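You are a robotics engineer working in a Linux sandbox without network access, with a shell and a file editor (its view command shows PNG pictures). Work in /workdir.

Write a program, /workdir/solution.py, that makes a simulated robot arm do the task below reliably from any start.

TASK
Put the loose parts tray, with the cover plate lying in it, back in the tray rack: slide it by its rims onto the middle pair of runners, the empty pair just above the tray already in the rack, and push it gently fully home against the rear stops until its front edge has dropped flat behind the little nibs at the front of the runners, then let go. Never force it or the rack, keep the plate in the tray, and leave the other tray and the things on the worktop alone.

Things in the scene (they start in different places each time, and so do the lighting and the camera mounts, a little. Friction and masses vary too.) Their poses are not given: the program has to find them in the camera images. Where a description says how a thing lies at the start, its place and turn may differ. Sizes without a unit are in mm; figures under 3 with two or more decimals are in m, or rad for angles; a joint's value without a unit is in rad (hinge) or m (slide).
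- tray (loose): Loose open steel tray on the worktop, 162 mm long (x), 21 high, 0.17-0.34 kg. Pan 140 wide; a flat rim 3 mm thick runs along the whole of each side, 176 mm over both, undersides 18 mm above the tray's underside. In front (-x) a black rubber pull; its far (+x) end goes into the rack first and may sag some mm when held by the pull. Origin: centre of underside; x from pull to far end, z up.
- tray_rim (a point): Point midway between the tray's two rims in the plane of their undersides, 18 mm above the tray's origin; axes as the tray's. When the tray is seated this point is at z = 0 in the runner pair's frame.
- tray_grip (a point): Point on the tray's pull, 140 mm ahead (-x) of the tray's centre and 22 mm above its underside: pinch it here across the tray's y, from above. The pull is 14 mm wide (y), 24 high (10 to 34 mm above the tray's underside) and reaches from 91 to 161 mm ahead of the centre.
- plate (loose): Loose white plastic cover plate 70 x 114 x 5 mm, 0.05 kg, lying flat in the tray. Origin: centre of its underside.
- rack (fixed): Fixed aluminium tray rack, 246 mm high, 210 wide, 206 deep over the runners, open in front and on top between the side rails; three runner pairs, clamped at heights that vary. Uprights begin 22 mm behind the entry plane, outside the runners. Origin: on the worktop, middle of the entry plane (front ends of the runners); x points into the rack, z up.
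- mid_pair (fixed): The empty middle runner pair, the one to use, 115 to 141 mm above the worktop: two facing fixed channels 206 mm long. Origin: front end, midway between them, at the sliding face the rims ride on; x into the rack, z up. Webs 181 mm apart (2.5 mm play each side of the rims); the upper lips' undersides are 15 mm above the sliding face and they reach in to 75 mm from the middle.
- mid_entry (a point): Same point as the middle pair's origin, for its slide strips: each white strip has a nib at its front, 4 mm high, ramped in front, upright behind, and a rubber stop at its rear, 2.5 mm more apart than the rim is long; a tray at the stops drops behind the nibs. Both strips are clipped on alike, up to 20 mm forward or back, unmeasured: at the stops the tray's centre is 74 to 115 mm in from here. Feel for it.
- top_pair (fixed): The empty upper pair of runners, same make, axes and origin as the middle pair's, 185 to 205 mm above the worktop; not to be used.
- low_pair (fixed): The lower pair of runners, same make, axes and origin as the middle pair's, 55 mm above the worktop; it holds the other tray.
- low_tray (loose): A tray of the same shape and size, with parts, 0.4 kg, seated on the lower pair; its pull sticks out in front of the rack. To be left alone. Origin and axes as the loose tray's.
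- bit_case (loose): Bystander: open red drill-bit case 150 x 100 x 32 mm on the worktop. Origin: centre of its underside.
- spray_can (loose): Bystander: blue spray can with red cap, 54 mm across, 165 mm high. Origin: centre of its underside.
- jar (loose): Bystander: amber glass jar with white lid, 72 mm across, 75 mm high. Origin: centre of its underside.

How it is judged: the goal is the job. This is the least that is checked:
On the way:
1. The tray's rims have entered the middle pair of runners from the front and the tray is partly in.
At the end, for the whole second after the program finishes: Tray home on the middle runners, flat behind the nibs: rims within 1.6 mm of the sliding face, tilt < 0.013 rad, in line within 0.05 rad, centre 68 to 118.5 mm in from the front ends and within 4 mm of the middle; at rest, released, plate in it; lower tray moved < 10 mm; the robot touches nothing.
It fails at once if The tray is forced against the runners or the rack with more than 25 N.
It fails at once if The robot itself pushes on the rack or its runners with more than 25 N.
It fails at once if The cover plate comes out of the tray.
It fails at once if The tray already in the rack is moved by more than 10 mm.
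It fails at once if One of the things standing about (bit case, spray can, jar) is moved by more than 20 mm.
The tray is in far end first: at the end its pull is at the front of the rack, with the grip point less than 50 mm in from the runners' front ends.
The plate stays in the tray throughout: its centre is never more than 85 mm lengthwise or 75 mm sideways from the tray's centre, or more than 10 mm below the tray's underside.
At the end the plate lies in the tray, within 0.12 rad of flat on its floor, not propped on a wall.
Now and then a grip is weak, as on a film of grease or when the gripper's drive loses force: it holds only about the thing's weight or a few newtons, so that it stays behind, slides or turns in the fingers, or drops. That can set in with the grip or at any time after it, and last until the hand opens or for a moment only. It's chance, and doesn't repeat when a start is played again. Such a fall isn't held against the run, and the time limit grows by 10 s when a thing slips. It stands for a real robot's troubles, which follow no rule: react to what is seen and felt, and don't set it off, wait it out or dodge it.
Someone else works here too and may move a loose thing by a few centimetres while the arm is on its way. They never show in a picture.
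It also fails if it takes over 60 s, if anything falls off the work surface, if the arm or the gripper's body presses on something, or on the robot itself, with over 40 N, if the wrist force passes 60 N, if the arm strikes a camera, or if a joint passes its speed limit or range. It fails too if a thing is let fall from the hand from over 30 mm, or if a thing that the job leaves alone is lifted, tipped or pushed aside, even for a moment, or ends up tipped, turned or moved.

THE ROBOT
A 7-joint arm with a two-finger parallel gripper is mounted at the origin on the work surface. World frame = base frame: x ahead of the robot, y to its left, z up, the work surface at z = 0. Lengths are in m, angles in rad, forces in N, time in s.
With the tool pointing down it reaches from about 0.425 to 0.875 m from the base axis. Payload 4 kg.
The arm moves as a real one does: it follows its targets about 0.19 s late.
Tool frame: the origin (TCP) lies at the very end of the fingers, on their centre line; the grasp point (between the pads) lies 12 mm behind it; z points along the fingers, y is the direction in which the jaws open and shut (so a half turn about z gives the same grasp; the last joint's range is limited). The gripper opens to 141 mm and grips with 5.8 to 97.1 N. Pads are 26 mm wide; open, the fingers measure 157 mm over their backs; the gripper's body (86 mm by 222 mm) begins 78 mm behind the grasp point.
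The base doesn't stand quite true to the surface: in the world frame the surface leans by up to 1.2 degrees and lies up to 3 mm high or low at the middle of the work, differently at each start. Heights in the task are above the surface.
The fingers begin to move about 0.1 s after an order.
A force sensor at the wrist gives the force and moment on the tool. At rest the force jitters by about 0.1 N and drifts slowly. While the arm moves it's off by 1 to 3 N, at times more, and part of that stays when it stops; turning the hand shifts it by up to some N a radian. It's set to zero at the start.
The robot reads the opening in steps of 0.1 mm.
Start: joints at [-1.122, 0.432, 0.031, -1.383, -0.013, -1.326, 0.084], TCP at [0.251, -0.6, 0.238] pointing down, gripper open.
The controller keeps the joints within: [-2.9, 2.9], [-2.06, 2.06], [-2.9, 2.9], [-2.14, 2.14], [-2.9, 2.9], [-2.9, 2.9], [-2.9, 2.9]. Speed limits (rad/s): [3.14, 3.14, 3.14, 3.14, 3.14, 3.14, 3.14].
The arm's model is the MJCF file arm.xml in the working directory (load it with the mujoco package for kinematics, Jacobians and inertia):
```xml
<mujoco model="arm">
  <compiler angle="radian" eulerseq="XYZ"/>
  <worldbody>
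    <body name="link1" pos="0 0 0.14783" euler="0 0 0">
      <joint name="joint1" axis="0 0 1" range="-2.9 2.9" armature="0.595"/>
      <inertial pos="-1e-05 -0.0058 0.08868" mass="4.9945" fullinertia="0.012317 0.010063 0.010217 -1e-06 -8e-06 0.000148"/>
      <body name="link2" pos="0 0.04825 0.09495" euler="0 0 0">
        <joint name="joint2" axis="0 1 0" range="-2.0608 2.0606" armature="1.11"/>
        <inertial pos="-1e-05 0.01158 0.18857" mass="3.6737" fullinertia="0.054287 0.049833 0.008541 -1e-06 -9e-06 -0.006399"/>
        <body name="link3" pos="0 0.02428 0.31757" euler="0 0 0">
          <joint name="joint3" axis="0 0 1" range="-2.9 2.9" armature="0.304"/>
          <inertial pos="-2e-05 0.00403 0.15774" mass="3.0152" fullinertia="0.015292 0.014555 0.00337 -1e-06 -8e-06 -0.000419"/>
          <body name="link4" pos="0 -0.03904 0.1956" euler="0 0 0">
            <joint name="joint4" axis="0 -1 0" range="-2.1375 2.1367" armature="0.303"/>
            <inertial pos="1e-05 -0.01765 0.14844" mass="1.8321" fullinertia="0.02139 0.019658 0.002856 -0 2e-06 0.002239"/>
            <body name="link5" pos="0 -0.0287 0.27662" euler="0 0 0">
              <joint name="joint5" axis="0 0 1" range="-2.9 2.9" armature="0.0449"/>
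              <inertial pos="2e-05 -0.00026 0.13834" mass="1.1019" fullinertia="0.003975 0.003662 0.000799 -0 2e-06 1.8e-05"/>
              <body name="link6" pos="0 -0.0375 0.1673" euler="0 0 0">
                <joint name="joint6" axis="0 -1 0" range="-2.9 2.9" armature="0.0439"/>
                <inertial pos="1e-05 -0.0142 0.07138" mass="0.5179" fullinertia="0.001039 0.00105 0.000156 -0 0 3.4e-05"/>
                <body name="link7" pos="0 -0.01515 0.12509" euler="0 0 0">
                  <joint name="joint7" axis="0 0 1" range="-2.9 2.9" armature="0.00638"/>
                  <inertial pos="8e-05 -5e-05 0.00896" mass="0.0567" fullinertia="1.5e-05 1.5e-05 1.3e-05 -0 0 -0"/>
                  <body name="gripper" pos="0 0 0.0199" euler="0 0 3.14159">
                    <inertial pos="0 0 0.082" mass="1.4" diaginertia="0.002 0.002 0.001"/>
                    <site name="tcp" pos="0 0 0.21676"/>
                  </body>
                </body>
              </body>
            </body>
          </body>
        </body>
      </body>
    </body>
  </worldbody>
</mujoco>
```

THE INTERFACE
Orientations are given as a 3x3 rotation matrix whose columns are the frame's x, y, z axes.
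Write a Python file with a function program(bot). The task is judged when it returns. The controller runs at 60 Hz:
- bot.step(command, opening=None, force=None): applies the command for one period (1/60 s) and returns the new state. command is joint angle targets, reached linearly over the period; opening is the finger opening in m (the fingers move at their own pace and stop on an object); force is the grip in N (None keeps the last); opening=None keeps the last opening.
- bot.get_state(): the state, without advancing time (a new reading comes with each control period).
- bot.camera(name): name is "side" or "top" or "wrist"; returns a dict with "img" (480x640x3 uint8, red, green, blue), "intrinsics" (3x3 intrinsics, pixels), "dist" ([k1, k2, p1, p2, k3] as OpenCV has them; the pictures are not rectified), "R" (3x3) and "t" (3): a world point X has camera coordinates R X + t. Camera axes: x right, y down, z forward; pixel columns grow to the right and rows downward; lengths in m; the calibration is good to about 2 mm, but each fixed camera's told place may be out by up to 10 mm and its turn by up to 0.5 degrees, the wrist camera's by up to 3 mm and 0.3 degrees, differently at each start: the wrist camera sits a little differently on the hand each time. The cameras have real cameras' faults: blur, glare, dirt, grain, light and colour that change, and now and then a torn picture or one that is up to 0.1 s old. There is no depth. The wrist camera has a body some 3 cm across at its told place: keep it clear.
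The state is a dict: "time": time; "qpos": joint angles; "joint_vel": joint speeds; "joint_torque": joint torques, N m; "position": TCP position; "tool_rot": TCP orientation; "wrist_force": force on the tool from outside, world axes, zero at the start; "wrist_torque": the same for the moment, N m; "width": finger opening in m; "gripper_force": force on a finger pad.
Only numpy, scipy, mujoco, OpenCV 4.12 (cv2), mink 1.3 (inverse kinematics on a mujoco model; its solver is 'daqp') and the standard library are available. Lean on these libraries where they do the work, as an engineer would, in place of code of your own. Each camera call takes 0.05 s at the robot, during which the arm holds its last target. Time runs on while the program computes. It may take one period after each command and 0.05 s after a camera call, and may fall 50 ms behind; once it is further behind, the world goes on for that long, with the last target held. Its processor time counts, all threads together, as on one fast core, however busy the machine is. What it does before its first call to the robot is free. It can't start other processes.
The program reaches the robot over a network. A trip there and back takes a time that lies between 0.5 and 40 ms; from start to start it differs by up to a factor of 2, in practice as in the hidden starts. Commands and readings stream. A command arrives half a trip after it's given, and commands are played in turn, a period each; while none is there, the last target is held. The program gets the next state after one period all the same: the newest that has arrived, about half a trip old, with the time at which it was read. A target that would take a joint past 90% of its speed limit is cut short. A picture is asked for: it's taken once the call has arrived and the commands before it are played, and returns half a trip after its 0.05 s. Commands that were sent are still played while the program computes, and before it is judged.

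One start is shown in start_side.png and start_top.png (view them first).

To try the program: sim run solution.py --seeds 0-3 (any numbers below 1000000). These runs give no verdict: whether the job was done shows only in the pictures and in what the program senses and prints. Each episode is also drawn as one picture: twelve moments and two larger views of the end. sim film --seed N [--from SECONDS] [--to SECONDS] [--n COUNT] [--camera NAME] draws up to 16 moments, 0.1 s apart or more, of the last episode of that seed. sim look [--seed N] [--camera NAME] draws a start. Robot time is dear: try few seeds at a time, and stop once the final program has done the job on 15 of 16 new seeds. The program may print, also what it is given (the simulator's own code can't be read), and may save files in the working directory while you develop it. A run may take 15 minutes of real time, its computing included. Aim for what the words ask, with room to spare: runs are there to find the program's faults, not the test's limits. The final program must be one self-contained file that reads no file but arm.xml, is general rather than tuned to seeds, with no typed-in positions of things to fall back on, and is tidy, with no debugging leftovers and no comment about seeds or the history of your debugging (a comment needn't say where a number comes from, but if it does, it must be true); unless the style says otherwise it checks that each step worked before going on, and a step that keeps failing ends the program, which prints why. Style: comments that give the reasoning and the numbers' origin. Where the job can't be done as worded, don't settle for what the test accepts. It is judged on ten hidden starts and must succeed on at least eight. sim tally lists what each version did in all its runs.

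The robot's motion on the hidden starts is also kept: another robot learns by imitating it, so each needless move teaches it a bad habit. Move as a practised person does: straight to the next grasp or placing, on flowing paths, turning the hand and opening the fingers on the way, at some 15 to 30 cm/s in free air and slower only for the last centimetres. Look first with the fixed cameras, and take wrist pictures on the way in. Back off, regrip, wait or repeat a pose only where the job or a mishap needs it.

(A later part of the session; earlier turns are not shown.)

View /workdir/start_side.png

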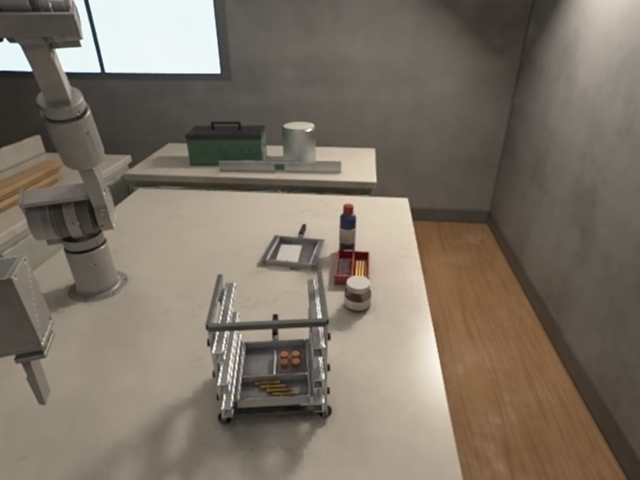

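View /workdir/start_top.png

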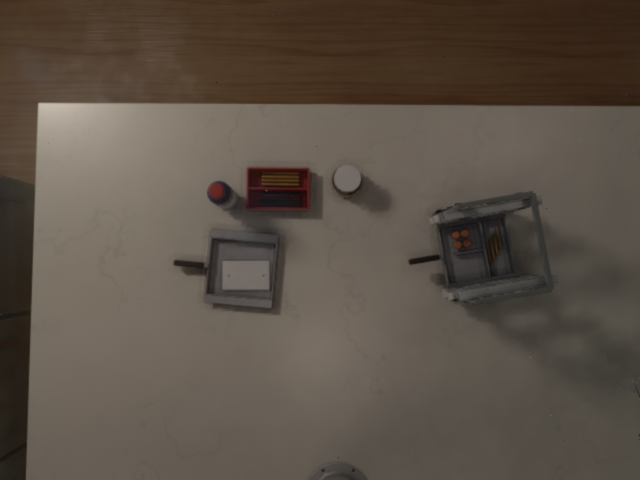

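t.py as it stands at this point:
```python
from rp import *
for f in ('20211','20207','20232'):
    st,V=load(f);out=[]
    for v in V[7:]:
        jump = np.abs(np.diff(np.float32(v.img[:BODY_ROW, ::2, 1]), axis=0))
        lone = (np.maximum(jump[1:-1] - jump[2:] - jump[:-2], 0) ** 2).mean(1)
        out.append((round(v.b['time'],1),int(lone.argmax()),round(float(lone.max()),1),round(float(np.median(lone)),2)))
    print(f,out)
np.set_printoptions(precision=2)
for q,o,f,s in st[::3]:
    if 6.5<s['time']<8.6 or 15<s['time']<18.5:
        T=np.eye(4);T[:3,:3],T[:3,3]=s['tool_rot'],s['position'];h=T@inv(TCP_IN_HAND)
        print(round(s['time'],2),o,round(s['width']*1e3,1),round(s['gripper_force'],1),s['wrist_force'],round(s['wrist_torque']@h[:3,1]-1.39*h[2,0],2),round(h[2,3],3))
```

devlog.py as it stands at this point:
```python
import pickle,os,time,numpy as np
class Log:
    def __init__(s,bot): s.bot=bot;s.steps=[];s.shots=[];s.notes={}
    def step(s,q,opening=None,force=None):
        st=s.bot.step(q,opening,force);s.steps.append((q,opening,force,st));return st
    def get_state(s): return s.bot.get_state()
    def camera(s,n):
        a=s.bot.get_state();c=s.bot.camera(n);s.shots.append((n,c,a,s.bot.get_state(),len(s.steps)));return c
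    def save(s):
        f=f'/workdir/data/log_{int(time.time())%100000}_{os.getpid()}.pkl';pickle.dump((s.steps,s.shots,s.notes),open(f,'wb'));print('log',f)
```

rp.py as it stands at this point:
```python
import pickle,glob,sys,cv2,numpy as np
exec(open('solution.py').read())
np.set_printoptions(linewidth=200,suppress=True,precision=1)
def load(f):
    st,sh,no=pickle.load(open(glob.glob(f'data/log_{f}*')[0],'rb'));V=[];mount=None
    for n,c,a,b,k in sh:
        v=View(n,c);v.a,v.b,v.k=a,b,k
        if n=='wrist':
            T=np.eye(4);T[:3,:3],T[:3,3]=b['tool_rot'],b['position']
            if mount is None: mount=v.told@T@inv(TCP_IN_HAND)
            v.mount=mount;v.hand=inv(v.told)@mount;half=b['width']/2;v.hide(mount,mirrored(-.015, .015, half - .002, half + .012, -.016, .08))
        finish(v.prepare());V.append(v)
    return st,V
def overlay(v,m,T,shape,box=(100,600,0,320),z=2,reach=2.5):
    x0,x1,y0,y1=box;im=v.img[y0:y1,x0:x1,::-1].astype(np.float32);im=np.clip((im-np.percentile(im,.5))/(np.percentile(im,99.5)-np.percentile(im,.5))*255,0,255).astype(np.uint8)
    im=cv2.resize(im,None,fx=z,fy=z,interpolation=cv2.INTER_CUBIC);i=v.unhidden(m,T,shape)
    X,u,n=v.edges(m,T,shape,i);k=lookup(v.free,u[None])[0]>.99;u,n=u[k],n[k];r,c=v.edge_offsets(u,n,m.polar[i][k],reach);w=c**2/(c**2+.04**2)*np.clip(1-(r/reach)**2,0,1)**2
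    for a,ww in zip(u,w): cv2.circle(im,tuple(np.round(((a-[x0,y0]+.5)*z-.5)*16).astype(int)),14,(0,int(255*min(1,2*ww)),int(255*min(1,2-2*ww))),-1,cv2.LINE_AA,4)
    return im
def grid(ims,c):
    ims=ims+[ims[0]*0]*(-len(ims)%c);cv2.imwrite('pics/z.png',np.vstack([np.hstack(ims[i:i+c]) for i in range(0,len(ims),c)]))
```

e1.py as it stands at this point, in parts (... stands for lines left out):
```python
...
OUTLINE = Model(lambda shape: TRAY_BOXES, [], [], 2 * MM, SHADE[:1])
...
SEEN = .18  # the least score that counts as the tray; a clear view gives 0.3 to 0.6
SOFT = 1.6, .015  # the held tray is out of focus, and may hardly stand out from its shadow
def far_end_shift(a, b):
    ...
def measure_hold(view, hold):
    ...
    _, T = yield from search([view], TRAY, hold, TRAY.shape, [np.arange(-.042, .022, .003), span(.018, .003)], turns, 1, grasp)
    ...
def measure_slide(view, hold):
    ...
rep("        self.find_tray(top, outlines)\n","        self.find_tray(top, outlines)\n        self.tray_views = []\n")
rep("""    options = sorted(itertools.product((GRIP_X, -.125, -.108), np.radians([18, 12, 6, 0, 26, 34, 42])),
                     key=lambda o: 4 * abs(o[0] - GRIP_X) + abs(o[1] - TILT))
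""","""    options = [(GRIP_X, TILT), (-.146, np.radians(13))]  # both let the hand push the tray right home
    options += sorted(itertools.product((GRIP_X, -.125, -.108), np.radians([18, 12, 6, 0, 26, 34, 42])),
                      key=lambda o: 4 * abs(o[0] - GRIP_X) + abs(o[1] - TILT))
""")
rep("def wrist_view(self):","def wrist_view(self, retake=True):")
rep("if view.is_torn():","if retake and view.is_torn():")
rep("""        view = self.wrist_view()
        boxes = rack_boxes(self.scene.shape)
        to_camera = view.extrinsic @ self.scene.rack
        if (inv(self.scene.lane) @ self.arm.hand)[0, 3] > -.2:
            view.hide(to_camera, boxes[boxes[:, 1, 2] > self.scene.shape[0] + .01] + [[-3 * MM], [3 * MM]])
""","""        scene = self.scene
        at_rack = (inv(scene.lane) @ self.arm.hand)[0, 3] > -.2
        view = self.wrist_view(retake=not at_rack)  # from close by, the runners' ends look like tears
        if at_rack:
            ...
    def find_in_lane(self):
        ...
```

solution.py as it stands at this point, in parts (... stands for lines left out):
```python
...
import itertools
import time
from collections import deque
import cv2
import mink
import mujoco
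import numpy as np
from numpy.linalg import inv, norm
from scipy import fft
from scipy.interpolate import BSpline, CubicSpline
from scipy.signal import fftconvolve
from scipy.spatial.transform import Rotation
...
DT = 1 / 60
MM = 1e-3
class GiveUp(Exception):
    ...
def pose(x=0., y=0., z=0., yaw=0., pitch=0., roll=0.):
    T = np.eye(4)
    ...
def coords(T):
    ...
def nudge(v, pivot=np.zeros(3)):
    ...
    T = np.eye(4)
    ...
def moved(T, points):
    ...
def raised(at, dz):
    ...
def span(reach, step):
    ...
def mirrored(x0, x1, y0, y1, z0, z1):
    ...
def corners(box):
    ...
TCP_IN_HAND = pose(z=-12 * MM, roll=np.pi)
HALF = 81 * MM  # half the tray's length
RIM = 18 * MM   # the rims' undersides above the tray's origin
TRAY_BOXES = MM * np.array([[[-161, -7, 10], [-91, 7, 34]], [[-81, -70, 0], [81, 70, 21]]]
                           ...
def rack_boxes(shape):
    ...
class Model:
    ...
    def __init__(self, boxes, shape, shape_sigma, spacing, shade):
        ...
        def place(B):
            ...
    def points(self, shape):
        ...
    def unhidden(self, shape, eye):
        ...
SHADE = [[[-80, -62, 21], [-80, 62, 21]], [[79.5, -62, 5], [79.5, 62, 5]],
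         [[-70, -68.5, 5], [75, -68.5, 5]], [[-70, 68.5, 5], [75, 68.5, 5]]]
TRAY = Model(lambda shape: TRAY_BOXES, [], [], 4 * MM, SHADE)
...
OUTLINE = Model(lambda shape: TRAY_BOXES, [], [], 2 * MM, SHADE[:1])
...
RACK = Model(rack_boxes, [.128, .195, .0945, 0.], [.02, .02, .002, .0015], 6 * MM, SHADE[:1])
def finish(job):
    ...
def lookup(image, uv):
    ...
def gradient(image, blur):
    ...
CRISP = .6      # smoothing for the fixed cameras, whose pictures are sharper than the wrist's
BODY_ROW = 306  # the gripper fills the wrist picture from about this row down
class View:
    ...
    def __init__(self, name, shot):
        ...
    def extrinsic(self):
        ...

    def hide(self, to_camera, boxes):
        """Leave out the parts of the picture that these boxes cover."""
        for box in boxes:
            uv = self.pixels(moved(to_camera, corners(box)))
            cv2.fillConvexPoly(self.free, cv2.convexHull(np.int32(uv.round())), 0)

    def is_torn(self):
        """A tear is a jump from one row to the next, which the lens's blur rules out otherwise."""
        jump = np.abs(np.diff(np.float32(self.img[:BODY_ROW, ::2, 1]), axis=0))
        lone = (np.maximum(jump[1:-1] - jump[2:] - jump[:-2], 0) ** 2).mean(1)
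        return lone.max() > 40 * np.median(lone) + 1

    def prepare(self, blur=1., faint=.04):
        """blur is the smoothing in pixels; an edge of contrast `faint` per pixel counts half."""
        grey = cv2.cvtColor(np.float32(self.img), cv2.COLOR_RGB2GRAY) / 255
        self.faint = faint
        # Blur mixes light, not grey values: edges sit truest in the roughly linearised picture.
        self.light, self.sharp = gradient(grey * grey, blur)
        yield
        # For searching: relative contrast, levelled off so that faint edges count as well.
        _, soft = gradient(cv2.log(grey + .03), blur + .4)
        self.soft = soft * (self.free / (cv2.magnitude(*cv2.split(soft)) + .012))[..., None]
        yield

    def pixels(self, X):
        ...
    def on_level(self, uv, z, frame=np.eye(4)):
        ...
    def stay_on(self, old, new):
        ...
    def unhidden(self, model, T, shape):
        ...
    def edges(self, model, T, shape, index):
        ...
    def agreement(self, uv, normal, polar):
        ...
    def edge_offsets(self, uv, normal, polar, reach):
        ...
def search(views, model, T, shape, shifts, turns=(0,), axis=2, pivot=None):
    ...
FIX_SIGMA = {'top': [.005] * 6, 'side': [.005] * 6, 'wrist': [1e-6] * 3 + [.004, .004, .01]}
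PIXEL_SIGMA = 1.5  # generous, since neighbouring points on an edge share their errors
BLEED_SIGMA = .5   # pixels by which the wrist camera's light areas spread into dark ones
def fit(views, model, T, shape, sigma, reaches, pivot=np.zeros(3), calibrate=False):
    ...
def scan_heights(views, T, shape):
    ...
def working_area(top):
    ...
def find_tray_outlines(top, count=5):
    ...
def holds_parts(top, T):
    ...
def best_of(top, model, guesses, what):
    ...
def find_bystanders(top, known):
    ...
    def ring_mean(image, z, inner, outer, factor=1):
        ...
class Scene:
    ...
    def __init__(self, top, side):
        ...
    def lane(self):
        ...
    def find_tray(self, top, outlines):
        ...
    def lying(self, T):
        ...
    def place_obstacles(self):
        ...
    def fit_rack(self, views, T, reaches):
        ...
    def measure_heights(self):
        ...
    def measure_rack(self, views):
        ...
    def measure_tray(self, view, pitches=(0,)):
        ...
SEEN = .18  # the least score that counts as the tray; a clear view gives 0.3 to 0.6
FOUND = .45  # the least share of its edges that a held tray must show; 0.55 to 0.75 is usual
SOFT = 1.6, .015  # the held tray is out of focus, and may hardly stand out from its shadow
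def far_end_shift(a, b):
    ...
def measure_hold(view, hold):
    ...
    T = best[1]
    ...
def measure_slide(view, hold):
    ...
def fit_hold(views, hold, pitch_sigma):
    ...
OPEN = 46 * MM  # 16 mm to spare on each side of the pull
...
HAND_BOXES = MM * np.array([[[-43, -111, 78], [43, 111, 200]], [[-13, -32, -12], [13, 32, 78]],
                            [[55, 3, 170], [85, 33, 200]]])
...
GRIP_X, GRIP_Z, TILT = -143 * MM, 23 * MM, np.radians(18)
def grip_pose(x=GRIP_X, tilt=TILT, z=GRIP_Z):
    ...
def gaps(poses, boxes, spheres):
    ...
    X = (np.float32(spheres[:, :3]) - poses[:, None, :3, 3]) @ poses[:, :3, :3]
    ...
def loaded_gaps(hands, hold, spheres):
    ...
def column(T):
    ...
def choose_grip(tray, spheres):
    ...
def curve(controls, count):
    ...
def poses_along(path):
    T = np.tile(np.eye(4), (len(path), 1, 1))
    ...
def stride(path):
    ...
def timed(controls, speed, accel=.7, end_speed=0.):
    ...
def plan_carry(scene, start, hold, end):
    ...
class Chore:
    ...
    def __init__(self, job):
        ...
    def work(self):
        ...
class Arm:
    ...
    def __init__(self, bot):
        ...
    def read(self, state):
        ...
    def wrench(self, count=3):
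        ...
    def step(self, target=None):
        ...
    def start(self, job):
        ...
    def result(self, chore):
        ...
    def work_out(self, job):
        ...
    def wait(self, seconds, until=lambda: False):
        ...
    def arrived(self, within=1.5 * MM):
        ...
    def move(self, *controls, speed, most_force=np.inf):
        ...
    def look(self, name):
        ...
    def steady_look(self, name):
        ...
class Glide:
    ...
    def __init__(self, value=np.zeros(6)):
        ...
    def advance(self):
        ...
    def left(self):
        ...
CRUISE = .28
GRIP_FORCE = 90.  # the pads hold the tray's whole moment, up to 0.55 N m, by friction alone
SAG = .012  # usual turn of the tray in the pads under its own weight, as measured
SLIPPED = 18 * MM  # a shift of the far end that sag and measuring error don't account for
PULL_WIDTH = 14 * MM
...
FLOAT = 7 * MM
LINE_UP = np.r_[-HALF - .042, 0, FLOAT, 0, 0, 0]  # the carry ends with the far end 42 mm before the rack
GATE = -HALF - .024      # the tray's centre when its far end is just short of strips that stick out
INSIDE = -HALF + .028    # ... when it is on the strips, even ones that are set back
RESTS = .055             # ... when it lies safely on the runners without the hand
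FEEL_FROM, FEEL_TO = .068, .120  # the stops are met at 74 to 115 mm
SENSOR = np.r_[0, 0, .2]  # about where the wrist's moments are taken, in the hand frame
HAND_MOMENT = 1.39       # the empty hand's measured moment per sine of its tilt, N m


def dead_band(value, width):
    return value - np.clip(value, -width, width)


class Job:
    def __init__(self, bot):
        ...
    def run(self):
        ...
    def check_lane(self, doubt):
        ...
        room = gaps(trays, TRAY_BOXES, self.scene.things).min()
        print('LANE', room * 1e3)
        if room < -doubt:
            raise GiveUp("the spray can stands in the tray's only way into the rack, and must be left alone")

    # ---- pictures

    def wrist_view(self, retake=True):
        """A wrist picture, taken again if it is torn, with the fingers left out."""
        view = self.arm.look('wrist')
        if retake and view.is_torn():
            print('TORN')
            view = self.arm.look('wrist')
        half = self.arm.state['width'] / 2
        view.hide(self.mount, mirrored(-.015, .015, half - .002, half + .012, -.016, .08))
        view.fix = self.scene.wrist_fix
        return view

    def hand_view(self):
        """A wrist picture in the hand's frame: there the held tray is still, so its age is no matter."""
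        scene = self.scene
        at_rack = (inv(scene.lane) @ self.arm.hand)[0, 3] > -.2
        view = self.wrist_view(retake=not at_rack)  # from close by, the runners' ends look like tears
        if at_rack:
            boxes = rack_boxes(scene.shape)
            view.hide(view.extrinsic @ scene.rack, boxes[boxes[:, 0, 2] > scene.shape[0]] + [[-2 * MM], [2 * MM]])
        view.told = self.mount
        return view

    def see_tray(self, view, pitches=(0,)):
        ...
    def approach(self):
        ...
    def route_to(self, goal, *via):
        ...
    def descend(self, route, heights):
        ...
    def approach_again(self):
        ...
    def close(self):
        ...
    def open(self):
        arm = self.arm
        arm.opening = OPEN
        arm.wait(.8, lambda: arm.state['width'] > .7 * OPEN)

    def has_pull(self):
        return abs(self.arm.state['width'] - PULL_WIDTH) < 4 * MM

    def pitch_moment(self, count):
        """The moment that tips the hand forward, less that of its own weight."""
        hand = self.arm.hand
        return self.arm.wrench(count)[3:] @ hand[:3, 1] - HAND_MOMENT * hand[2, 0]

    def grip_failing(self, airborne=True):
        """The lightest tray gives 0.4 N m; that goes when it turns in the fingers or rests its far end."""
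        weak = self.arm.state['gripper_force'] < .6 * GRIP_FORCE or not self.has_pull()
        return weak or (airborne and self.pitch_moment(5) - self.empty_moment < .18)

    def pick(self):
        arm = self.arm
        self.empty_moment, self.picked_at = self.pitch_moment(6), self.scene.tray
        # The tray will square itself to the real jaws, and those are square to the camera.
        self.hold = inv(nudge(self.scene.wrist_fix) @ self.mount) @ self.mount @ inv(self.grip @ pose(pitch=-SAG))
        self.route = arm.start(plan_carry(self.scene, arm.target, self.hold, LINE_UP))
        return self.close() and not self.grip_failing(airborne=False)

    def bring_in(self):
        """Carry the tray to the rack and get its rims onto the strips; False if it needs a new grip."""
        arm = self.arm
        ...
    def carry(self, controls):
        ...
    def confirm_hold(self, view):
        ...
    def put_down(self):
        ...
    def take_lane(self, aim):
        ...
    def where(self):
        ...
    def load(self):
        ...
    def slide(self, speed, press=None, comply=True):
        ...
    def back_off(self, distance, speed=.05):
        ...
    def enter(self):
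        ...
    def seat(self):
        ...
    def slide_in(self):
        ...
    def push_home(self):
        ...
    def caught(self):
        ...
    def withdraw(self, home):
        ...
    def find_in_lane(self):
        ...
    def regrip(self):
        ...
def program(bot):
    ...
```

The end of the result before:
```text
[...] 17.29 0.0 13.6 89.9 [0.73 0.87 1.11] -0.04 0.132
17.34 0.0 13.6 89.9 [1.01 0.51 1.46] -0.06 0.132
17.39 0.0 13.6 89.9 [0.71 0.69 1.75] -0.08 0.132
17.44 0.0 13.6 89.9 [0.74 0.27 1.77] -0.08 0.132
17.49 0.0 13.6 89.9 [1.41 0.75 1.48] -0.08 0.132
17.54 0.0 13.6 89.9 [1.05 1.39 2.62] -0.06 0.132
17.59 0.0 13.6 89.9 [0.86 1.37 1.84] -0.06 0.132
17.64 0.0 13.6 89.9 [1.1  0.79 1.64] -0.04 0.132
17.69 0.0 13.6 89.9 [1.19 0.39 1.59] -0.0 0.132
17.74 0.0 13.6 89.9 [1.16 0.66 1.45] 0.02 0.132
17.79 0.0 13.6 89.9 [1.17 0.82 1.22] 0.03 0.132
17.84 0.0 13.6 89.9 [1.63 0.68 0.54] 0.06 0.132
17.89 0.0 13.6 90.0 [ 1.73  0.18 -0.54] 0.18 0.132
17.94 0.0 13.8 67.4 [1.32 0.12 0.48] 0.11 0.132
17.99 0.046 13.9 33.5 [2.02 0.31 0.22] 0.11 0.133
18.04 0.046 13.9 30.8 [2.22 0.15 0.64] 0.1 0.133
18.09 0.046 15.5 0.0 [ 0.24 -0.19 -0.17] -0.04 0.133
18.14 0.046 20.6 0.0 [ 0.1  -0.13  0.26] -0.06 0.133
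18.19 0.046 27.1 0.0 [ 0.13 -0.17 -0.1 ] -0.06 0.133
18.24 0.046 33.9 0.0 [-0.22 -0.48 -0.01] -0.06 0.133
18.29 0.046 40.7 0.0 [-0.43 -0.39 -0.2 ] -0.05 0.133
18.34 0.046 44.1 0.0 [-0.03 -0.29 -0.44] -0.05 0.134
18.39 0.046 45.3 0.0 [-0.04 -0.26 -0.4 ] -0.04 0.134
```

```bash
cd /workdir && cat > t.py <<'EOF'
from rp import *
import os
ims=[]
for f in sorted(glob.glob('data/log_*')):
    st,sh,no=pickle.load(open(f,'rb'))
    for n,c,a,b,k in sh:
        if n!='wrist': continue
        g=np.float32(c['img'][:,::2,1])
        jump = np.abs(np.diff(g[:BODY_ROW], axis=0))
        l = np.maximum(jump[1:-1] - jump[2:] - jump[:-2], 0)
        lone=(l**2).mean(1)
        if lone.max()>40*np.median(lone)+1:
            r=lone.argmax();print(f[9:14],round(b['time'],1),round(b['width']*1e3),r,round(lone.max()),round(np.median(lone),2),np.round(l[r].reshape(8,-1).mean(1),1))
            if b['width']>.02 or lone.max()>70: ims.append(cv2.putText(c['img'][:360,:,::-1].copy(),f'{f[9:14]} {r}',(5,20),0,.7,(0,0,255),2))
print(len(ims));grid(ims[:9],3)
np.set_printoptions(precision=3)
for f in ('20211','20207','20204','20232'):
    st,sh,no=pickle.load(open(glob.glob(f'data/log_{f}*')[0],'rb'));R=[]
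    for q,o,ff,s in st:
        T=np.eye(4);T[:3,:3],T[:3,3]=s['tool_rot'],s['position'];h=T@inv(TCP_IN_HAND)
        if s['width']<.015 and h[2,3]>.06 and s['time']<11: R.append([s['wrist_torque']@h[:3,1]-1.39*h[2,0],s['wrist_force']@h[:3,0],s['wrist_force']@h[:3,2]])
    R=np.array(R);c=np.linalg.lstsq(np.c_[R[:,1:],np.ones(len(R))],R[:,0],rcond=None)[0]
    print(f,c,R[:,0].mean(),[(k,round(np.convolve(R[:,0]-k*R[:,1],np.ones(5)/5,'valid').min(),2),round(np.median(R[:,0]-k*R[:,1]),2)) for k in (0,.05,.1,.15,.2)])
EOF
OPENBLAS_NUM_THREADS=1 python t.py
```

View /workdir/pics/z.png

```text
18736 5.3 46 226 29 0.46 [0.2 0.2 0.1 0.1 8.8 3.3 0.  0. ]
18736 9.4 14 178 13 0.26 [0.1 0.  0.  1.  2.8 8.2 0.2 0.1]
18736 33.6 14 222 63 0.54 [ 0.   0.9  5.   5.6 11.6  0.   0.2  0.4]
18736 34.1 46 224 74 0.53 [ 0.   0.6  0.3  0.   5.2 14.4  0.2  0.4]
18736 35.1 46 211 30 0.38 [0.1 0.  0.1 0.2 7.6 6.4 0.1 0. ]
18752 2.8 46 95 28 0.2 [0.1 0.1 3.4 2.5 4.6 6.6 0.1 0.2]
18752 10.2 13 171 42 0.19 [ 0.2  0.1  1.2 14.4  6.6  4.5  0.1  0.1]
18752 33.6 13 176 11 0.25 [0.1 0.1 0.2 7.2 3.3 1.2 0.2 0. ]
18752 34.1 46 190 20 0.22 [ 0.2  0.1  0.2  0.2 10.2  0.3  0.2  0.1]
19910 2.5 46 254 123 0.19 [ 0.2  2.   7.8  6.  11.2  9.6  0.3  0.6]
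19910 19.6 41 223 34 0.3 [0.1 0.2 0.2 9.  6.8 6.6 0.3 0.1]
19910 19.7 44 223 30 0.32 [0.1 0.2 0.3 8.3 6.1 6.9 0.3 0. ]
19933 5.4 46 193 39 0.42 [0.2 0.2 0.3 0.  6.8 7.6 0.  0. ]
19933 5.5 46 193 28 0.43 [ 0.2  0.   0.2  0.  10.   1.9  0.   0. ]
19933 14.1 46 203 35 0.44 [0.1 0.1 0.2 6.3 6.5 7.6 0.1 0.1]
19933 14.2 46 203 35 0.45 [0.  0.  0.3 6.4 7.1 6.5 0.1 0.1]
19933 20.9 41 172 57 0.56 [ 0.   0.1  0.4  0.6  3.3 19.4  0.4  0.2]
19933 21.0 44 172 54 0.55 [ 0.   0.2  0.4  0.4  3.8 18.8  0.6  0.3]
19933 22.2 46 166 26 0.41 [0.1 0.2 0.2 2.8 8.4 6.2 0.2 0.1]
19933 22.2 46 166 25 0.41 [0.1 0.1 0.3 2.4 8.1 6.2 0.5 0. ]
19933 26.3 40 296 134 0.5 [ 0.   0.   0.   5.6 14.8  5.1  0.   0. ]
19933 26.3 44 209 47 0.49 [0.  0.  0.2 3.2 8.1 9.7 0.1 0.1]
20204 3.2 46 205 81 1.02 [ 0.8  3.2  3.5  4.7 12.9  4.9  0.2  1.6]
20207 5.3 46 301 15 0.29 [0.2 0.1 6.5 2.6 0.1 0.5 4.  1. ]
20207 5.4 46 301 18 0.28 [0.1 0.2 6.4 3.9 0.1 0.4 4.4 1.3]
20207 8.0 14 301 25 0.28 [0.1 0.1 0.1 8.8 0.8 5.8 5.2 0.1]
20207 8.0 14 301 21 0.28 [0.2 0.1 0.  8.2 1.5 5.2 4.6 0.1]
20207 9.0 14 301 22 0.32 [0.2 0.1 0.2 8.5 1.2 5.4 4.8 0.2]
20207 9.0 14 301 22 0.32 [0.1 0.3 0.2 7.6 0.9 5.1 5.1 0.1]
20207 13.2 14 301 22 0.29 [0.2 0.4 0.2 7.6 1.6 5.4 4.8 0.2]
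20207 17.8 41 125 65 0.39 [ 0.5 19.1  0.1  0.4  0.4  0.4  0.2  0.2]
20211 8.2 14 176 21 0.19 [0.1 0.  7.2 6.5 0.  0.5 0.  0.1]
20211 8.3 14 176 24 0.19 [0.4 0.  7.6 7.1 0.4 0.4 0.  0.1]
20211 9.3 14 175 31 0.25 [ 0.2  0.2  0.1  0.   1.2 10.9  6.6  0.1]
20211 9.3 14 175 29 0.24 [ 0.2  0.2  0.2  0.   2.2 10.7  5.9  0. ]
20211 13.5 14 175 13 0.26 [0.1 0.1 0.2 0.  2.2 6.8 3.7 0.2]
20232 7.8 14 236 16 0.23 [0.1 0.4 0.1 9.3 0.1 0.  0.2 0. ]
20232 7.9 14 237 17 0.24 [0.2 0.2 6.2 3.8 0.  0.3 0.9 0. ]
20232 8.2 14 237 14 0.22 [0.2 0.1 5.  3.7 0.3 0.4 1.9 0.1]
20232 8.3 14 236 12 0.23 [0.2 0.2 0.1 7.  1.6 0.  0.1 0.2]
20232 8.6 14 235 13 0.22 [0.2 0.2 3.1 4.5 1.3 2.2 0.1 0.2]
20232 8.7 14 235 12 0.22 [0.3 0.2 3.4 3.6 1.  2.8 0.1 0.1]
20232 9.8 14 237 12 0.18 [0.2 0.  5.4 2.4 0.1 0.6 1.3 0.1]
20232 9.9 14 237 9 0.19 [0.3 0.2 4.6 2.4 0.1 0.4 1.3 0.1]
20232 13.9 14 237 11 0.2 [0.1 0.2 4.2 4.5 0.3 0.2 1.2 0.1]
20232 15.0 46 238 31 0.24 [ 0.2  0.1  3.6 12.9  0.1  0.   0.5  0.1]
23
20211 [-0.077 -0.011  0.479] 0.67825068947473 [(0, np.float64(0.53), np.float64(0.67)), (0.05, np.float64(0.6), np.float64(0.78)), (0.1, np.float64(0.67), np.float64(0.89)), (0.15, np.float64(0.73), np.float64(1.0)), (0.2, np.float64(0.78), np.float64(1.11))]
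20207 [-0.099  0.007  0.528] 0.6771538270335671 [(0, np.float64(0.55), np.float64(0.67)), (0.05, np.float64(0.6), np.float64(0.75)), (0.1, np.float64(0.65), np.float64(0.83)), (0.15, np.float64(0.69), np.float64(0.91)), (0.2, np.float64(0.73), np.float64(1.0))]
20204 [-0.104  0.003  0.595] 0.644631041456473 [(0, np.float64(0.32), np.float64(0.65)), (0.05, np.float64(0.22), np.float64(0.68)), (0.1, np.float64(0.12), np.float64(0.71)), (0.15, np.float64(0.02), np.float64(0.74)), (0.2, np.float64(-0.08), np.float64(0.77))]
20232 [-0.079 -0.003  0.205] 0.265406519119324 [(0, np.float64(0.04), np.float64(0.26)), (0.05, np.float64(-0.02), np.float64(0.3)), (0.1, np.float64(-0.07), np.float64(0.33)), (0.15, np.float64(-0.13), np.float64(0.36)), (0.2, np.float64(-0.19), np.float64(0.39))]
```

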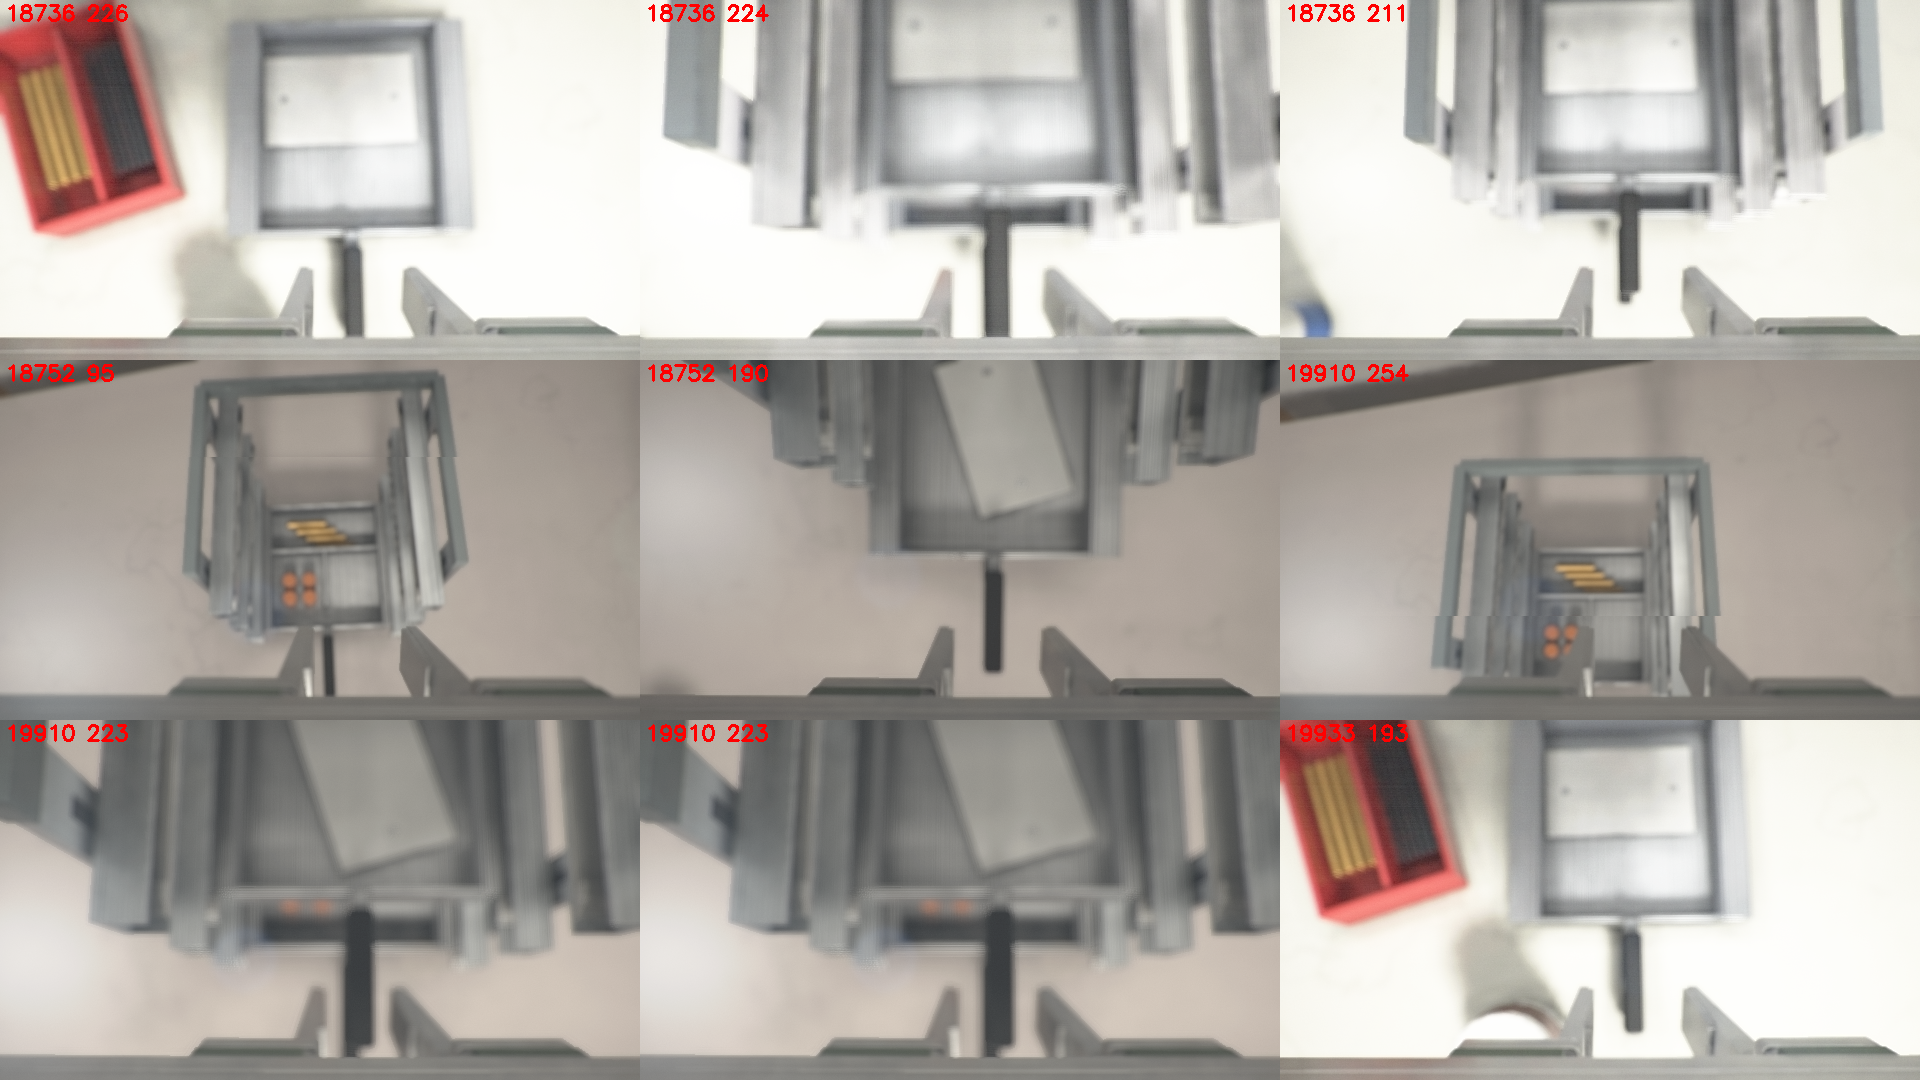

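```bash
cd /workdir && cat > e4.py <<'EOF'
exec(open('ed.py').read())
between('    def is_torn(self):','    def prepare(', '''    def is_torn(self):
        """A tear is a jump from one row to the next that a sideways shift of the row does away with."""
        rows = np.float32(self.img[:BODY_ROW, :, 1])
        jump = np.abs(np.diff(rows[:, ::2], axis=0))
        lone = (np.maximum(jump[1:-1] - jump[2:] - jump[:-2], 0) ** 2).mean(1)
        for r in np.argsort(-lone)[:6] + 1:
            misfit = cv2.matchTemplate(rows[r:r + 1], rows[r + 1:r + 2, 40:-40], cv2.TM_SQDIFF)[0]
            if misfit.min() < .5 * misfit[40]:
                return True
        return False

''')
rep('''    def wrist_view(self, retake=True):''','''    def wrist_view(self):''')
rep("if retake and view.is_torn():","if view.is_torn():")
rep('''        at_rack = (inv(scene.lane) @ self.arm.hand)[0, 3] > -.2
        view = self.wrist_view(retake=not at_rack)  # from close by, the runners' ends look like tears
        if at_rack:
''','''        view = self.wrist_view()
        if (inv(scene.lane) @ self.arm.hand)[0, 3] > -.2:  # the upper runners cover part of the tray
''')
save()
EOF
python e4.py; cat > t.py <<'EOF'
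from rp import *
n=0
for f in sorted(glob.glob('data/log_*')):
    st,sh,no=pickle.load(open(f,'rb'))
    for nm,c,a,b,k in sh:
        if nm!='wrist': continue
        n+=1
        rows = np.float32(c['img'][:BODY_ROW, :, 1])
        jump = np.abs(np.diff(rows[:, ::2], axis=0))
        lone = (np.maximum(jump[1:-1] - jump[2:] - jump[:-2], 0) ** 2).mean(1);o=[]
        for r in np.argsort(-lone)[:6] + 1:
            m = cv2.matchTemplate(rows[r:r + 1], rows[r + 1:r + 2, 40:-40], cv2.TM_SQDIFF)[0];o.append((round(float(m.min()/m[40]),2),int(r),int(m.argmin()-40)))
        if min(o)[0]<.75: print(f[9:14],round(b['time'],1),min(o),View(nm,c).is_torn())
print(n)
for f in ('20211','20207','20204','20232','19933','19907','19910','19903','18738','18752'):
    st,sh,no=pickle.load(open(glob.glob(f'data/log_{f}*')[0],'rb'));R=[]
    for q,o,ff,s in st:
        T=np.eye(4);T[:3,:3],T[:3,3]=s['tool_rot'],s['position'];h=T@inv(TCP_IN_HAND)
        if s['width']<.015 and h[2,3]>.05 and s['time']<10.5: R.append([s['wrist_torque']@h[:3,1]-1.39*h[2,0],s['wrist_force']@np.cross(h[:3,1],[0,0,1])])
    R=np.array(R)
    print(f,[(k,*[float(round(x,2)) for x in (np.convolve(R[:,0]+k*R[:,1],np.ones(5)/5,'valid').min(),np.median(R[:,0]+k*R[:,1]))]) for k in (0,.06,.1,.14,.2)])
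EOF
OPENBLAS_NUM_THREADS=1 python t.py
```

```text
18752 2.8 (0.48, 96, 2) True
19910 2.5 (0.12, 255, 5) True
20204 0.1 (0.67, 7, -3) False
20204 3.2 (0.6, 206, 3) False
20207 0.1 (0.63, 292, -1) False
182
20211 [(0, 0.53, 0.67), (0.06, 0.5, 0.6), (0.1, 0.46, 0.55), (0.14, 0.37, 0.5), (0.2, 0.24, 0.43)]
20207 [(0, 0.55, 0.67), (0.06, 0.55, 0.64), (0.1, 0.5, 0.62), (0.14, 0.43, 0.6), (0.2, 0.33, 0.56)]
20204 [(0, 0.32, 0.65), (0.06, 0.51, 0.68), (0.1, 0.61, 0.7), (0.14, 0.62, 0.73), (0.2, 0.63, 0.76)]
20232 [(0, 0.04, 0.27), (0.06, 0.14, 0.26), (0.1, 0.18, 0.25), (0.14, 0.14, 0.25), (0.2, 0.07, 0.24)]
19933 [(0, 0.36, 0.48), (0.06, 0.41, 0.5), (0.1, 0.41, 0.52), (0.14, 0.41, 0.53), (0.2, 0.4, 0.55)]
19907 [(0, 0.39, 0.52), (0.06, 0.38, 0.48), (0.1, 0.34, 0.45), (0.14, 0.27, 0.42), (0.2, 0.15, 0.38)]
19910 [(0, 0.48, 0.62), (0.06, 0.54, 0.63), (0.1, 0.54, 0.64), (0.14, 0.49, 0.65), (0.2, 0.42, 0.66)]
19903 [(0, 0.53, 0.7), (0.06, 0.62, 0.7), (0.1, 0.65, 0.69), (0.14, 0.62, 0.69), (0.2, 0.49, 0.68)]
18738 [(0, 0.04, 0.5), (0.06, 0.02, 0.46), (0.1, 0.01, 0.43), (0.14, -0.01, 0.4), (0.2, -0.02, 0.36)]
18752 [(0, 0.31, 0.62), (0.06, 0.48, 0.63), (0.1, 0.56, 0.64), (0.14, 0.52, 0.66), (0.2, 0.45, 0.68)]
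```

```bash
cd /workdir && cat > e5.py <<'EOF'
exec(open('ed.py').read())
rep("if misfit.min() < .5 * misfit[40]:","if misfit.min() < .7 * misfit[39:42].min():")
between('    def pitch_moment(self, count):','    def pick(self):','''    def pitch_moment(self, count):
        """The moment that tips the hand forward, less what its own weight and its jolts give."""
        hand, (force, moment) = self.arm.hand, np.split(self.arm.wrench(count), 2)
        return (moment + np.cross([0, 0, HAND_LEVER], force)) @ hand[:3, 1] - HAND_MOMENT * hand[2, 0]

    def grip_failing(self, airborne=True):
        """Whether the drive has lost its force, the pull is gone, or the tray's moment has.

        The moment goes when the tray turns in the fingers or rests its far end. The lightest
        tray weighs 2.2 N with its plate; under 0.9 N at its centre counts as gone.
        """
        if self.arm.state['gripper_force'] < .6 * GRIP_FORCE or not self.has_pull():
            return True
        return airborne and self.pitch_moment(5) - self.empty_moment < -.9 * moved(inv(self.hold), SENSOR)[0]

''')
rep("HAND_MOMENT = 1.39 ","HAND_LEVER = .082        # from there down to the gripper's centre of mass, as in arm.xml\nHAND_MOMENT = 1.39 ")
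save()
EOF
python e5.py
cat > injtail.py <<'EOF'

import sys; sys.path.insert(0,'/workdir')
from devlog import Log
np.set_printoptions(linewidth=200,suppress=True,precision=1)
_program=program
J=[]
_init=Job.__init__
def _i(s,b): J.append(s);_init(s,b)
Job.__init__=_i
class Inj(Log):
    t0=None;over=False;fake=False
    def fix(s,st):
        if s.fake and st['width']<.018: st=dict(st);st['gripper_force']=89.7
        return st
    def get_state(s): return s.fix(s.bot.get_state())
    def step(s,q,opening=None,force=None):
        j=J[0] if J else None
        if j is not None and hasattr(j,'hold') and not s.over:
            t=j.arm.state['time'];h=j.arm.hand[2,3];x=j.where()[0];w=j.arm.state['width']
            if s.t0 is None and opening==0 and (WHEN): s.t0=t;print('INJECT',t,h,x)
            if s.t0 is not None:
                if opening>0 or t>s.t0+DUR: s.over=True;s.t1=t
                else:
                    force=5.8;s.fake=FAKE
                    if DROP: opening=.0142
        if s.over and j.arm.state['time']>s.t1+.3: s.fake=False
        return s.fix(Log.step(s,q,opening,force))
_mr=Scene.measure_rack
def _m(s,v):
    yield from _mr(s,v)
    s.rack=s.rack@pose(0,OFF[0],0);s.shape=s.shape+[OFF[1],0,0,0]
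Scene.measure_rack=_m
def program(bot):
    b=Inj(bot)
    try: _program(b)
    finally: b.save()
EOF
cat > inj.sh <<'EOF'
#!/bin/bash
# inj.sh name seed when dur fake drop off
(cat solution.py; sed -e "s/WHEN/$3/; s/DUR/$4/; s/FAKE/$5/; s/DROP/$6/; s/OFF/${7:-(0,0)}/g" injtail.py) > inj_$1.py
sim run inj_$1.py --seeds $2 > inj_$1.out 2>&1
EOF
chmod +x inj.sh
./inj.sh A 9 "True" 99 True False &
./inj.sh B 12 "h>.115" 99 False False &
./inj.sh C 15 "h>.125" .12 True False &
./inj.sh E 22 "h>.1 and x>-.03" 99 True False &
wait; tail -n 60 inj_[ABCE].out | grep -v '  try'
```

```text
==> inj_A.out <==
seed 9: ran (24.49 s, 0.14 s of it while the program computed)
  peaks (forces smoothed over 0.04 s; joint_speed as a share of its limit): {'wrist_N': 7.04, 'joint_speed': 0.27}
  printed:
    LANE 41.926692008972175
    RACK 0.54 4 [  592.3  -118.3   114.  -1414.9    -0.4   -17.1] [128.  204.4  95.5   0.1] [  6.    0.9 -13. ]
    TRAY 1 0.55 0.55 [-302.7   87.7   -0.   185.6   -1.2   -0.9] [-1.8 -3.2  0. ]
    TRAY 2 0.43 0.49 [-303.4   87.5    0.3  183.1   -2.8   -0.9] [-0.4  0.6  0.4]
    LANE 38.3933808207512
    INJECT 6.7333 0.026910759712105152 -0.30519438487493944
    HOLD 0.67 307 [-141.     0.6   28.4   16.3 -638.7   -6. ] [ 58.3  -3.3 -74.7]
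    SLIP 8.35 True 89.7 0.2181545651280158
    The grip has failed; gripping the tray afresh.
    TRAY 1 0.28 0.39 [-297.6   78.8    2.8  152.2  -22.3   -0.3] [-3.1 -1.1  2.8]
    HOLD 0.63 -14 [-143.9    0.9   28.2    4.4 -318.8    1.8] [81.8 -2.1 -6.3]
    HOLD 0.65 27 [-144.4    0.6   26.7    8.8 -338.9    1.5] [81.7 -2.7 -9.2]
    IN 16.3333 [-52.8  -0.    7.   -0.   -0.   -0. ]
    SLIDE 0.3 [ 2.  0. -3.]
    STOP 20.425 [88.1 -1.4  2.6 -2.8  1.7 -2.3] (array([-5. , -0.7,  0.4]), np.float64(0.007852536958183146))
    SEAT 21.825 [87.7  0.3 -3.1  0.9 -1.9 -0.2] (array([-2. , -0.5,  7.8]), np.float64(0.010445629966499559)) drop 4.15573977317517
    SLIDE 0.28 [ 3.   0.  -7.5]
    The tray is home.
    log /workdir/data/log_20393_25636.pkl
seed 9 drawn, picture: /workdir/pics/film_25_9.png
1 run

==> inj_B.out <==
seed 12: ran (25.07 s, 0.13 s of it while the program computed)
  peaks (forces smoothed over 0.04 s; joint_speed as a share of its limit): {'wrist_N': 7.26, 'joint_speed': 0.34}
  printed:
    LANE 7.531142562627792
    RACK 0.53 4 [  587.1   -24.2   102.5 -1712.6    -4.9     3.5] [114.9 192.9  94.8   1.1] [  1.  -11.9  -9.9]
    TRAY 1 0.53 0.5 [-263.4  -16.7   -1.7  505.6   -0.3   -1. ] [-6.6  1.4 -1.7]
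    TRAY 2 0.41 0.4 [-263.8  -16.7    0.7  502.3    1.8   -1.8] [0.  0.4 2.3]
    LANE 2.6077672392129903
    INJECT 8.2167 0.12134323346402985 -0.24810004024816548
    HOLD 0.5 1 [-139.5    1.7   27.1   -0.4 -330.1    6.7] [77.  -2.3 -7.6]
    HOLD 0.61 441 [-142.3    1.7   31.9   16.7 -768.3    5.4] [  43.6   -6.3 -103.6]
    SLIP 9.1 False 5.795330330729485 -0.08594276491210251
    The grip has failed; gripping the tray afresh.
    TRAY 1 0.36 0.39 [-224.7  -34.3    1.7  206.6  -16.1   -1.5] [-4.6 -1.2  1.7]
    HOLD 0.57 17 [-142.8    2.    25.5   -5.  -339.6    6.1] [80.1 -1.5 -8.2]
    HOLD 0.64 -9 [-141.8    1.8   24.5    4.3 -331.2   -4.7] [79.3 -2.3 -5.3]
    IN 16.9833 [-52.8   0.    7.   -0.    0.    0. ]
    SLIDE 0.33 [ 1.   0.  -1.5]
    STOP 21.625 [93.3  0.4  2.2  4.2  3.2  1.6] (array([-4.8,  0.4,  1. ]), np.float64(-0.4295961344679574))
    SEAT 22.475 [93.3 -0.2 -0.4 -3.1 -2.6 -0.1] (array([-1.5, -1.8,  7.2]), np.float64(0.25613507696931576)) drop 4.250705299603742
    SLIDE 0.31 [ 4.  0. -9.]
    The tray is home.
    log /workdir/data/log_20397_25641.pkl
seed 12 drawn, picture: /workdir/pics/film_24_12.png
1 run

==> inj_C.out <==
seed 15: ran (25.54 s, 0.15 s of it while the program computed)
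  peaks (forces smoothed over 0.04 s; joint_speed as a share of its limit): {'wrist_N': 8.01, 'joint_speed': 0.33}
  printed:
    LANE 17.202961027622223
    RACK 0.53 4 [  646.    -81.3   119.5 -1777.1    19.8    -0.7] [138.2 184.6  95.4  -0.3] [-0.9 -2.  -8. ]
    TRAY 1 0.48 0.4 [-165.4 -200.5   -4.6  446.8    0.5   -0.1] [ 4.1 -2.  -4.7]
    TRAY 2 0.32 0.39 [-165.5 -200.4   -4.1  450.     0.9    0.4] [0.1 0.1 0.5]
    LANE 19.79112547636032
    INJECT 8.2 0.12605152255717325 -0.16414393245459466
    HOLD 0.46 52 [-142.6   -1.4   14.5   10.2 -376.8    0.1] [79.2 -0.9 -5.5]
    HOLD 0.84 406 [-141.5   -2.8   23.1   12.9 -731.6   -4.9] [ 51.1   0.7 -88.3]
    SLIP 8.775 True 89.99961018562317 0.5525684057619689
    The grip has failed; gripping the tray afresh.
    TRAY 1 0.23 0.37 [-152.2 -128.7    1.   285.9  -57.5   -0.9] [ 1.4 -7.8  0.8]
    HOLD 0.54 65 [-141.1   -2.5   17.     5.9 -389.9    2.9] [ 77.2   0.9 -10.7]
    HOLD 0.62 -29 [-140.8   -2.6   19.8    9.1 -368.1    2.6] [77.4  0.3 -8.7]
    IN 17.7417 [-52.8   0.    7.   -0.    0.    0. ]
    SLIDE 0.34 [ 1.   0.  -1.5]
    STOP 22.0833 [91.3  0.  -1.8 -1.   2.8  2.3] (array([-4.4, -0. ,  1.7]), np.float64(-0.02700542707061965))
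    SEAT 22.9333 [91.2 -0.1 -4.  -0.6 -1.3  0.2] (array([-0.3, -0.4,  1.3]), np.float64(0.03927562236322737)) drop 3.093092465832604
    SLIDE 0.31 [ 2.  0. -9.]
    The tray is home.
    log /workdir/data/log_20396_25639.pkl
seed 15 drawn, picture: /workdir/pics/film_23_15.png
1 run

==> inj_E.out <==
seed 22: ran (23.3 s, 0.21 s of it while the program computed)
  peaks (forces smoothed over 0.04 s; joint_speed as a share of its limit): {'wrist_N': 7.86, 'joint_speed': 0.28}
  printed:
    LANE 26.680505603551865
    RACK 0.56 4 [  639.5   -44.1   111.9 -1473.9    -3.3    -5.2] [130.4 188.8  96.    0. ] [  7.2   3.7 -11.7]
    TRAY 1 0.52 0.57 [-272.9  -18.1    1.3 -185.    -0.6   -0.7] [ 0.6 -2.9  1.3]
    TRAY 2 0.46 0.48 [-273.1  -18.4    1.4 -184.8   -0.8   -2. ] [-0.3  0.1  0.1]
    LANE 31.786004781723026
    HOLD 0.63 19 [-142.2   -0.9   23.6    1.2 -350.3   12.2] [79.2 -0.6 -8.6]
    HOLD 0.62 -16 [-141.9   -0.9   24.6   -3.5 -339.4   20.3] [79.2 -0.3 -7.3]
    BLOCK 10.9583 [-78.7   1.    6.3   8.2   3.   -1.1] (array([-4.2, -0.7,  0.4]), np.float64(0.2735938858244913))
    A rim met the runner's mouth; shifting a little.
    BLOCK 12.0583 [-78.3  -1.1   4.9   9.4   1.6  -3.9] (array([-4. , -0.8,  0.2]), np.float64(0.31659451905154384))
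    A rim met the runner's mouth; shifting a little.
    BLOCK 13.1583 [-79.1   0.    9.3   2.2   3.5   0.4] (array([-4.6,  0.2,  0.3]), np.float64(-0.2689919366662217))
    A rim met the runner's mouth; shifting a little.
    IN 15.1583 [-52.6  -1.    3.   -0.    0.    0. ]
    INJECT 15.675 0.13824177827579862 -0.02918909681671844
    SLIDE 0.28 [ 1.  -0.  -1.5]
    STOP 19.5833 [92.8 -0.9  4.2  1.7  1.9 -0.7] (array([-4.6, -1.5,  1.6]), np.float64(0.1775128982354274))
    SEAT 20.65 [92.6 -0.6  1.   2.1 -1.3  1.7] (array([-0.3, -0.2,  6.4]), np.float64(0.09383122905961673)) drop 4.043487249051011
    SLIDE 0.26 [ 2. -0. -6.]
    The tray is home.
    log /workdir/data/log_20391_25642.pkl
seed 22 drawn, picture: /workdir/pics/film_26_22.png
1 run
```

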